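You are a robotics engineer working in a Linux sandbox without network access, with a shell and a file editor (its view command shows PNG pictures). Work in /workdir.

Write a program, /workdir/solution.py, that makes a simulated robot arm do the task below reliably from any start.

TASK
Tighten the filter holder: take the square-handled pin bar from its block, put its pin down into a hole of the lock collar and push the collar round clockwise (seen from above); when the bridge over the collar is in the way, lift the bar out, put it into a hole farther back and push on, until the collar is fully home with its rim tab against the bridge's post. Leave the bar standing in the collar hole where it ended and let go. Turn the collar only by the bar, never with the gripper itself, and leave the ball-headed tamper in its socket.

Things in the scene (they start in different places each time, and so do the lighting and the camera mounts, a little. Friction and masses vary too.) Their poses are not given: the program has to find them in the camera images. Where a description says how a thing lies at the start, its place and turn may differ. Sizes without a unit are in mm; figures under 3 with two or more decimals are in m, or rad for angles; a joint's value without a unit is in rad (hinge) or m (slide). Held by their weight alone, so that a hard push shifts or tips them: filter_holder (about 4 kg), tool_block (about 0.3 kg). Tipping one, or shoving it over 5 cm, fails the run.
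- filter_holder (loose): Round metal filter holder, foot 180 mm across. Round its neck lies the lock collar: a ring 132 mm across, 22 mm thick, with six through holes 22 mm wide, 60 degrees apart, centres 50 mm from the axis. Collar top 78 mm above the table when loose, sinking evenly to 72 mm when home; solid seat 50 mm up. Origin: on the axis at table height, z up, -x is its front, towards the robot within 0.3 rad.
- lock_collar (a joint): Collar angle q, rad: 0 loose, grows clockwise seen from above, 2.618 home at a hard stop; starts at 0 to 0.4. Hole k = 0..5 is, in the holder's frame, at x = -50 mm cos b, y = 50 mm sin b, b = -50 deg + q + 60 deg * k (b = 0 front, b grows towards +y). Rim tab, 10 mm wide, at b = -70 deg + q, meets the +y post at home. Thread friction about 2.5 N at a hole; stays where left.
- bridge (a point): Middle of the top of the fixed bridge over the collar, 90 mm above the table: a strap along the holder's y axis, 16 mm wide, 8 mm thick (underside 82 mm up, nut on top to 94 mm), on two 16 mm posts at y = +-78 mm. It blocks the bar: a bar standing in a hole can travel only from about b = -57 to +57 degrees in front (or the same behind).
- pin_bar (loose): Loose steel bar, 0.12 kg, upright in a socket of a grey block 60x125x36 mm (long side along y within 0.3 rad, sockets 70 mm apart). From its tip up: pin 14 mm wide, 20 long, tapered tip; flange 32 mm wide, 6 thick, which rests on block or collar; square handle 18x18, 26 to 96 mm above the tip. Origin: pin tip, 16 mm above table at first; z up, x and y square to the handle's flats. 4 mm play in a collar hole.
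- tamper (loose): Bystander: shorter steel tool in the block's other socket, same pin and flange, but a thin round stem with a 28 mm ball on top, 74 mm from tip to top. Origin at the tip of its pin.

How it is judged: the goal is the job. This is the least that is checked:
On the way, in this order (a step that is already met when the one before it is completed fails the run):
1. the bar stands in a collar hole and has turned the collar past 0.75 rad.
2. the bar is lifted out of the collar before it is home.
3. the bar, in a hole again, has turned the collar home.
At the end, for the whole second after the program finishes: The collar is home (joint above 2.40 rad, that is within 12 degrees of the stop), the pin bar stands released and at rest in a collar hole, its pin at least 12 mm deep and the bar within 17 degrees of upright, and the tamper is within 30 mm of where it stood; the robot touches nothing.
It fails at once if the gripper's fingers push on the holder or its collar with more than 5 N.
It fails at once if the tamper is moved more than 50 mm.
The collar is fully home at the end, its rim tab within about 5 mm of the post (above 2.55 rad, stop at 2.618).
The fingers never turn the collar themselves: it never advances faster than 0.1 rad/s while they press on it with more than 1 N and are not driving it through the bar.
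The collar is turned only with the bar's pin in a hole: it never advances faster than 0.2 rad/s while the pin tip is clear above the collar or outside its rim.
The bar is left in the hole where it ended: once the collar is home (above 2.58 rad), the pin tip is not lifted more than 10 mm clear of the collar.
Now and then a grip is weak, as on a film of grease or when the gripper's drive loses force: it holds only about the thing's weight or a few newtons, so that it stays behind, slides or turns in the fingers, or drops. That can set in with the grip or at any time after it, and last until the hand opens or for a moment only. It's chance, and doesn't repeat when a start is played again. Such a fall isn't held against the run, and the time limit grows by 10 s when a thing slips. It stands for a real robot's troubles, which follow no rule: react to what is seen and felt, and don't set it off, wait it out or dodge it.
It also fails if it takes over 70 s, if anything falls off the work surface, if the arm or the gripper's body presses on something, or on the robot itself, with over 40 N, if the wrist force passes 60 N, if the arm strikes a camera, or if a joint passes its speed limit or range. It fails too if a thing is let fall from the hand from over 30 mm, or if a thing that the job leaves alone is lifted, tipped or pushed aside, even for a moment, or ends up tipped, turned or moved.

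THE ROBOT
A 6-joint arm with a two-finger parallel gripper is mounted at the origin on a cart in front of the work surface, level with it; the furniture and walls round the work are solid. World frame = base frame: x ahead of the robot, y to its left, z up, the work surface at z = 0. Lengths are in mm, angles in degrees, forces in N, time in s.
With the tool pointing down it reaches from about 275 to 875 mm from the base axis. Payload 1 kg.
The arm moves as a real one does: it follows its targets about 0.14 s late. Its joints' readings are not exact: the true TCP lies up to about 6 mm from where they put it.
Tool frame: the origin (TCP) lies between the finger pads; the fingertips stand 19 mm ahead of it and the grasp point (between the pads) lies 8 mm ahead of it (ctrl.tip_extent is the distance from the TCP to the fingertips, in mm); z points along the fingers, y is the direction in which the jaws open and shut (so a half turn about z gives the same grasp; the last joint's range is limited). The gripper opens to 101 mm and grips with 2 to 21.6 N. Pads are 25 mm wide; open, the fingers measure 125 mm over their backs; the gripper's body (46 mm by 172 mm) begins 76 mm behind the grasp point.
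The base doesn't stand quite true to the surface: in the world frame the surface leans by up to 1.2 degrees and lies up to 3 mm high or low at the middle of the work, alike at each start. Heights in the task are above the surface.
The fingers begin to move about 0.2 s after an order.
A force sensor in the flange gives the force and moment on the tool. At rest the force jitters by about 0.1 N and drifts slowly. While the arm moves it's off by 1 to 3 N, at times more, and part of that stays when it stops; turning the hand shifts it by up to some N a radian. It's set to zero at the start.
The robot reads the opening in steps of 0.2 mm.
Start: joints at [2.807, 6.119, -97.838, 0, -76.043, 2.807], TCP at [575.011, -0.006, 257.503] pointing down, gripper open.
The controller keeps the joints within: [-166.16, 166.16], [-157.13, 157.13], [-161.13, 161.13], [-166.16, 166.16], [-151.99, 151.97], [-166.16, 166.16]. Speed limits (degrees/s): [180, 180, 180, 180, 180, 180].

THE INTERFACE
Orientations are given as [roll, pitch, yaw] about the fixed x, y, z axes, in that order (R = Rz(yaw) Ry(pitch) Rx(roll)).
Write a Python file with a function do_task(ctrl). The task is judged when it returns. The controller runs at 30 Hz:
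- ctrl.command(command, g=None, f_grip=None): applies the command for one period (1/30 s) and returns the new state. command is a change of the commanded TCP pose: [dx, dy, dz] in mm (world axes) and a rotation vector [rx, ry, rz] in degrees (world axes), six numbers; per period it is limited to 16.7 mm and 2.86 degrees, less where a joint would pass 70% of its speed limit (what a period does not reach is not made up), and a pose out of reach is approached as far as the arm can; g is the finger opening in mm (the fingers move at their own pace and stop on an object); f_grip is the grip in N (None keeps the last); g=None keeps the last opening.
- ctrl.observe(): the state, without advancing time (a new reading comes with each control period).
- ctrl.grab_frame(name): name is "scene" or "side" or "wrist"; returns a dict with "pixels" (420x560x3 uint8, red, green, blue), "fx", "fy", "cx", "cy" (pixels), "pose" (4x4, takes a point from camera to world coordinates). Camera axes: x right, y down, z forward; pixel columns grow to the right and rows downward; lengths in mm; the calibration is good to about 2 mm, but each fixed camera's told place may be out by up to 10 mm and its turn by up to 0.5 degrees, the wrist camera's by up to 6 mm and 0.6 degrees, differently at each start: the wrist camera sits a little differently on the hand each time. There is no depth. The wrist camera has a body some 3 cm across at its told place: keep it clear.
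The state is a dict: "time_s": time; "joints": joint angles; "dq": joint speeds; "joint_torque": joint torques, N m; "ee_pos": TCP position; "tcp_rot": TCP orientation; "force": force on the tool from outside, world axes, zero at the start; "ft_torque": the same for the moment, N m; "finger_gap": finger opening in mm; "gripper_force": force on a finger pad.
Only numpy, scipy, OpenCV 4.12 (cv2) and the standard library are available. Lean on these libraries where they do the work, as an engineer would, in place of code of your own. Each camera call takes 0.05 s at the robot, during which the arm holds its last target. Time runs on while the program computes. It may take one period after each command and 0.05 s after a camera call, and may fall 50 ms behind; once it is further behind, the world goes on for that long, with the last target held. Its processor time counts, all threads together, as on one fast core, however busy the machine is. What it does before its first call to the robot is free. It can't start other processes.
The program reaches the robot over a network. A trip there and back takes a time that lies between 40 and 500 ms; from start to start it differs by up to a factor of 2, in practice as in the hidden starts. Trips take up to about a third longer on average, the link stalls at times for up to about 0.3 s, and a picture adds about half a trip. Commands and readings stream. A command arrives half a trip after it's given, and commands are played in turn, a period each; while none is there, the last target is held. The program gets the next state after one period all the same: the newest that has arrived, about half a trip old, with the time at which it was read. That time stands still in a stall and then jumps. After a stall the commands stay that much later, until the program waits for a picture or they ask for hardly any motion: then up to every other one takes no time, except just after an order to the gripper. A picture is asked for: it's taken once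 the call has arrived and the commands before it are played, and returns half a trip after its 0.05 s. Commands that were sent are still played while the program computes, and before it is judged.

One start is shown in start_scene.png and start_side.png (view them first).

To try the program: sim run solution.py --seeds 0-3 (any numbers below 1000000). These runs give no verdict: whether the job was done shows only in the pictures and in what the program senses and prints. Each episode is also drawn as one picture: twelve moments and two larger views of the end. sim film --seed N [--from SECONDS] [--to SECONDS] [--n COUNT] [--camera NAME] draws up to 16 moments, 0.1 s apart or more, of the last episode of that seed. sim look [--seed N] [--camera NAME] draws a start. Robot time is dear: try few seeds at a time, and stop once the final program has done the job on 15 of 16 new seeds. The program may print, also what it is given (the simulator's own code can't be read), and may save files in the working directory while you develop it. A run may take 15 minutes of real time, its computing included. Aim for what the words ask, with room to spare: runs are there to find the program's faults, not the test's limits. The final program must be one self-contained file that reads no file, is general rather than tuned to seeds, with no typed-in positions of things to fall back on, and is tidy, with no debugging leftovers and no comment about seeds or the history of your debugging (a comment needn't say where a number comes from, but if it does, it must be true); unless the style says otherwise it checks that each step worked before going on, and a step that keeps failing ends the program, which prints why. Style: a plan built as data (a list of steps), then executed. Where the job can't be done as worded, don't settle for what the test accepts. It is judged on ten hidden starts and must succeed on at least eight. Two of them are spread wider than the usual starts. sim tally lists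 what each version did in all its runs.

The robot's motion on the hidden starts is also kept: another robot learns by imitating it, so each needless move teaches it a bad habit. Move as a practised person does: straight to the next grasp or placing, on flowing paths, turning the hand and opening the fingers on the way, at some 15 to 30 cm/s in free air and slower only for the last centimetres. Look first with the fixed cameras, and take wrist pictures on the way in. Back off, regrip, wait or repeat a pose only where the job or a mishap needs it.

View /workdir/start_scene.png

View /workdir/start_side.png

```bash
cd /workdir; ls -la; sim --help; sim run --help; sim look --help; sim film --help; nproc; python3 -c "import cv2,scipy,numpy;print(cv2.__version__,scipy.__version__,numpy.__version__)"; pip list 2>/dev/null
```

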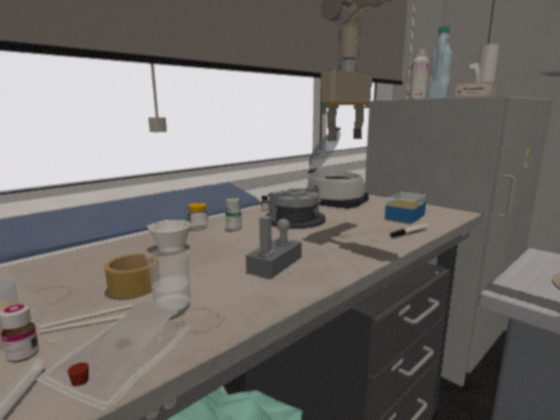

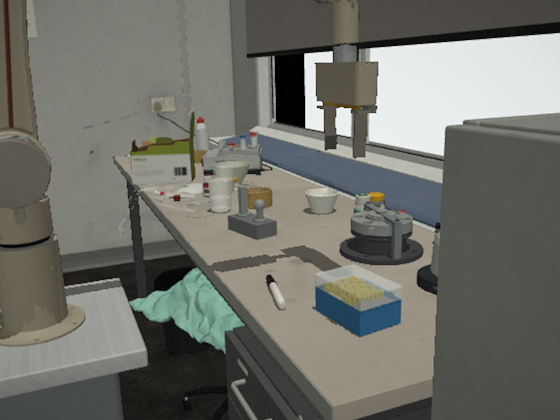

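```text
total 664
drwxr-xr-x  3 agent agent   4096 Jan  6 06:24 .
drwxr-xr-x 23 root  root    4096 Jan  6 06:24 ..
drwxr-xr-x  2 agent agent   4096 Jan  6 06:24 pics
-rw-r--r--  1 agent agent 336923 Jan  1  1970 start_scene.png
-rw-r--r--  1 agent agent 325628 Jan  1  1970 start_side.png
usage: sim [-h] {run,look,film,tally} ...

positional arguments:
  {run,look,film,tally}

options:
  -h, --help            show this help message and exit
usage: sim run [-h] [--seeds SEEDS] [--film] program

positional arguments:
  program

options:
  -h, --help     show this help message and exit
  --seeds SEEDS
  --film
usage: sim look [-h] [--seed SEED] [--camera CAMERA]

options:
  -h, --help       show this help message and exit
  --seed SEED
  --camera CAMERA
usage: sim film [-h] [--seed SEED] [--from START] [--to STOP] [--n N]
                [--camera CAMERA]

options:
  -h, --help       show this help message and exit
  --seed SEED
  --from START
  --to STOP
  --n N
  --camera CAMERA
4
4.12.0 1.16.1 2.3.5
```

```bash
cd /workdir; mkdir -p d; cat > probe.py <<'E'
import numpy as np, pickle, time, os, glob
def do_task(ctrl):
    s=ctrl.observe(); print(s, ctrl.tip_extent, [a for a in dir(ctrl) if not a.startswith('_')])
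    out={}
    for n in ['scene','side','wrist']:
        f=ctrl.grab_frame(n); out[n]=f
        print(n,{k:np.round(v,3).tolist() for k,v in f.items() if k!='pixels'}, ctrl.observe()['time_s'])
    i=len(glob.glob('d/p*.pkl'))
    pickle.dump(out,open('d/p%d.pkl'%i,'wb'))
E
sim run probe.py --seeds 0-3; ls pics d
```

```text
seed 0: ran (2.44 s)
  peaks (forces smoothed over 0.04 s; joint_speed as a share of its limit): {'wrist_N': 0.51, 'joint_speed': 0.01}
  printed:
    {'time_s': 0.0, 'joints': array([  2.79779322,   6.67026753, -98.65769175,   0.14370057,
           -76.01004518,   2.80664136]), 'dq': array([ 0.05583585,  0.75491183, -1.13643881,  0.23477785, -0.40709782,
           -0.00915983]), 'joint_torque': array([ 1.59534442e-01, -1.65645676e+01,  1.35708012e+01, -5.77749220e-01,
           -1.03694314e-01,  2.81825405e-03]), 'ee_pos': array([5.68955668e+02, 2.90981244e-01, 2.44389115e+02]), 'tcp_rot': array([-1.79927070e+02,  1.34322910e+00, -4.43613018e-02]), 'force': array([0., 0., 0.]), 'ft_torque': array([-3.46508573e-05, -4.87548632e-04,  2.94923238e-04]), 'gripper_force': 0.0, 'finger_gap': 100.815} 19.0 ['IKError', 'command', 'grab_frame', 'observe', 'tip_extent']
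    scene {'fx': 372.148, 'fy': 372.148, 'cx': 277.584, 'cy': 214.822, 'pose': [[-0.71, -0.149, 0.689, -55.112], [-0.704, 0.193, -0.684, 817.982], [-0.031, -0.97, -0.241, 281.269], [0.0, 0.0, 0.0, 1.0]]} 0.2583
    side {'fx': 549.608, 'fy': 549.608, 'cx': 277.041, 'cy': 207.927, 'pose': [[0.913, -0.103, 0.394, 19.229], [-0.407, -0.203, 0.891, -911.678], [-0.012, -0.974, -0.228, 383.53], [0.0, 0.0, 0.0, 1.0]]} 0.6167
    wrist {'fx': 312.863, 'fy': 312.863, 'cx': 274.123, 'cy': 211.033, 'pose': [[-0.001, -0.946, -0.324, 652.161], [-1.0, 0.001, 0.002, 3.614], [-0.001, 0.324, -0.946, 371.621], [0.0, 0.0, 0.0, 1.0]]} 1.05
seed 1: ran (2.1 s)
  peaks (forces smoothed over 0.04 s; joint_speed as a share of its limit): {'wrist_N': 0.51, 'joint_speed': 0.01}
  printed:
    {'time_s': 0.0, 'joints': array([  2.79828245,   6.67071589, -98.65837403,   0.14321359,
           -76.00990698,   2.80793541]), 'dq': array([ 3.40428632e-05,  7.94248215e-01, -1.12453725e+00,  2.65003565e-01,
           -2.51818808e-01,  6.12492377e-02]), 'joint_torque': array([ 1.61070228e-01, -1.65738545e+01,  1.35743064e+01, -5.76697469e-01,
           -9.58682881e-02,  6.58051094e-03]), 'ee_pos': array([5.68951301e+02, 2.93286943e-01, 2.44378780e+02]), 'tcp_rot': array([-1.79927618e+02,  1.34419866e+00, -4.50502347e-02]), 'force': array([0., 0., 0.]), 'ft_torque': array([0.00565097, 0.00376709, 0.00212935]), 'gripper_force': 0.0, 'finger_gap': 100.815} 19.0 ['IKError', 'command', 'grab_frame', 'observe', 'tip_extent']
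    scene {'fx': 372.148, 'fy': 372.148, 'cx': 277.584, 'cy': 214.822, 'pose': [[-0.68, -0.174, 0.712, -37.196], [-0.733, 0.175, -0.658, 837.527], [-0.01, -0.969, -0.246, 280.199], [0.0, 0.0, 0.0, 1.0]]} 0.1917
    side {'fx': 549.608, 'fy': 549.608, 'cx': 277.041, 'cy': 207.927, 'pose': [[0.917, -0.102, 0.385, 36.626], [-0.398, -0.241, 0.885, -906.942], [0.003, -0.965, -0.262, 407.401], [0.0, 0.0, 0.0, 1.0]]} 0.45
    wrist {'fx': 312.863, 'fy': 312.863, 'cx': 274.123, 'cy': 211.033, 'pose': [[-0.001, -0.946, -0.324, 652.095], [-1.0, 0.001, 0.002, 3.618], [-0.002, 0.324, -0.946, 371.337], [0.0, 0.0, 0.0, 1.0]]} 0.725
seed 2: ran (2.24 s)
  peaks (forces smoothed over 0.04 s; joint_speed as a share of its limit): {'wrist_N': 0.51, 'joint_speed': 0.01}
  printed:
    {'time_s': 0.0, 'joints': array([  2.79894096,   6.67073263, -98.65805938,   0.14365495,
           -76.01043926,   2.80832791]), 'dq': array([-0.01002878,  0.74386694, -1.00431518,  0.29747656, -0.29091876,
           -0.06849454]), 'joint_torque': array([ 1.59559884e-01, -1.65800972e+01,  1.35705245e+01, -5.77890404e-01,
           -1.03051693e-01, -5.11610645e-03]), 'ee_pos': array([5.68950826e+02, 3.01924146e-01, 2.44381237e+02]), 'tcp_rot': array([-1.79927214e+02,  1.34445437e+00, -4.48900108e-02]), 'force': array([0., 0., 0.]), 'ft_torque': array([-8.67487376e-05,  8.20961882e-04,  6.19081980e-04]), 'gripper_force': 0.0, 'finger_gap': 100.815} 19.0 ['IKError', 'command', 'grab_frame', 'observe', 'tip_extent']
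    scene {'fx': 372.148, 'fy': 372.148, 'cx': 277.584, 'cy': 214.822, 'pose': [[-0.692, -0.18, 0.699, -61.115], [-0.722, 0.179, -0.669, 820.935], [-0.004, -0.967, -0.254, 285.801], [0.0, 0.0, 0.0, 1.0]]} 0.2667
    side {'fx': 549.608, 'fy': 549.608, 'cx': 277.041, 'cy': 207.927, 'pose': [[0.919, -0.091, 0.383, 42.863], [-0.394, -0.206, 0.896, -909.559], [-0.003, -0.974, -0.225, 403.291], [0.0, 0.0, 0.0, 1.0]]} 0.5583
    wrist {'fx': 312.863, 'fy': 312.863, 'cx': 274.123, 'cy': 211.033, 'pose': [[-0.001, -0.946, -0.325, 652.022], [-1.0, 0.001, 0.002, 3.606], [-0.002, 0.325, -0.946, 370.999], [0.0, 0.0, 0.0, 1.0]]} 0.8417
seed 3: ran (2.24 s)
  peaks (forces smoothed over 0.04 s; joint_speed as a share of its limit): {'wrist_N': 0.51, 'joint_speed': 0.01}
  printed:
    {'time_s': 0.0, 'joints': array([  2.79846646,   6.6706446 , -98.65854802,   0.14359935,
           -76.00924852,   2.80767763]), 'dq': array([-0.02331786,  0.82034149, -1.04679881,  0.31353953, -0.35575483,
           -0.04954476]), 'joint_torque': array([ 1.53632373e-01, -1.65905857e+01,  1.35689289e+01, -5.69944946e-01,
           -9.97097091e-02, -1.03022356e-03]), 'ee_pos': array([5.68953116e+02, 2.97053582e-01, 2.44377569e+02]), 'tcp_rot': array([-1.79927214e+02,  1.34366170e+00, -4.47025867e-02]), 'force': array([0., 0., 0.]), 'ft_torque': array([-0.00444869,  0.00069679,  0.00339135]), 'gripper_force': 0.0, 'finger_gap': 100.815} 19.0 ['IKError', 'command', 'grab_frame', 'observe', 'tip_extent']
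    scene {'fx': 372.148, 'fy': 372.148, 'cx': 277.584, 'cy': 214.822, 'pose': [[-0.68, -0.188, 0.709, -50.318], [-0.733, 0.148, -0.664, 833.546], [0.02, -0.971, -0.238, 290.405], [0.0, 0.0, 0.0, 1.0]]} 0.2333
    side {'fx': 549.608, 'fy': 549.608, 'cx': 277.041, 'cy': 207.927, 'pose': [[0.916, -0.059, 0.396, 18.543], [-0.398, -0.246, 0.884, -910.248], [0.046, -0.967, -0.249, 400.387], [0.0, 0.0, 0.0, 1.0]]} 0.5083
    wrist {'fx': 312.863, 'fy': 312.863, 'cx': 274.123, 'cy': 211.033, 'pose': [[-0.001, -0.946, -0.324, 652.088], [-1.0, 0.001, 0.002, 3.602], [-0.002, 0.324, -0.946, 371.306], [0.0, 0.0, 0.0, 1.0]]} 0.8583
4 run
d:
p0.pkl
p1.pkl
p2.pkl
p3.pkl

pics:
```

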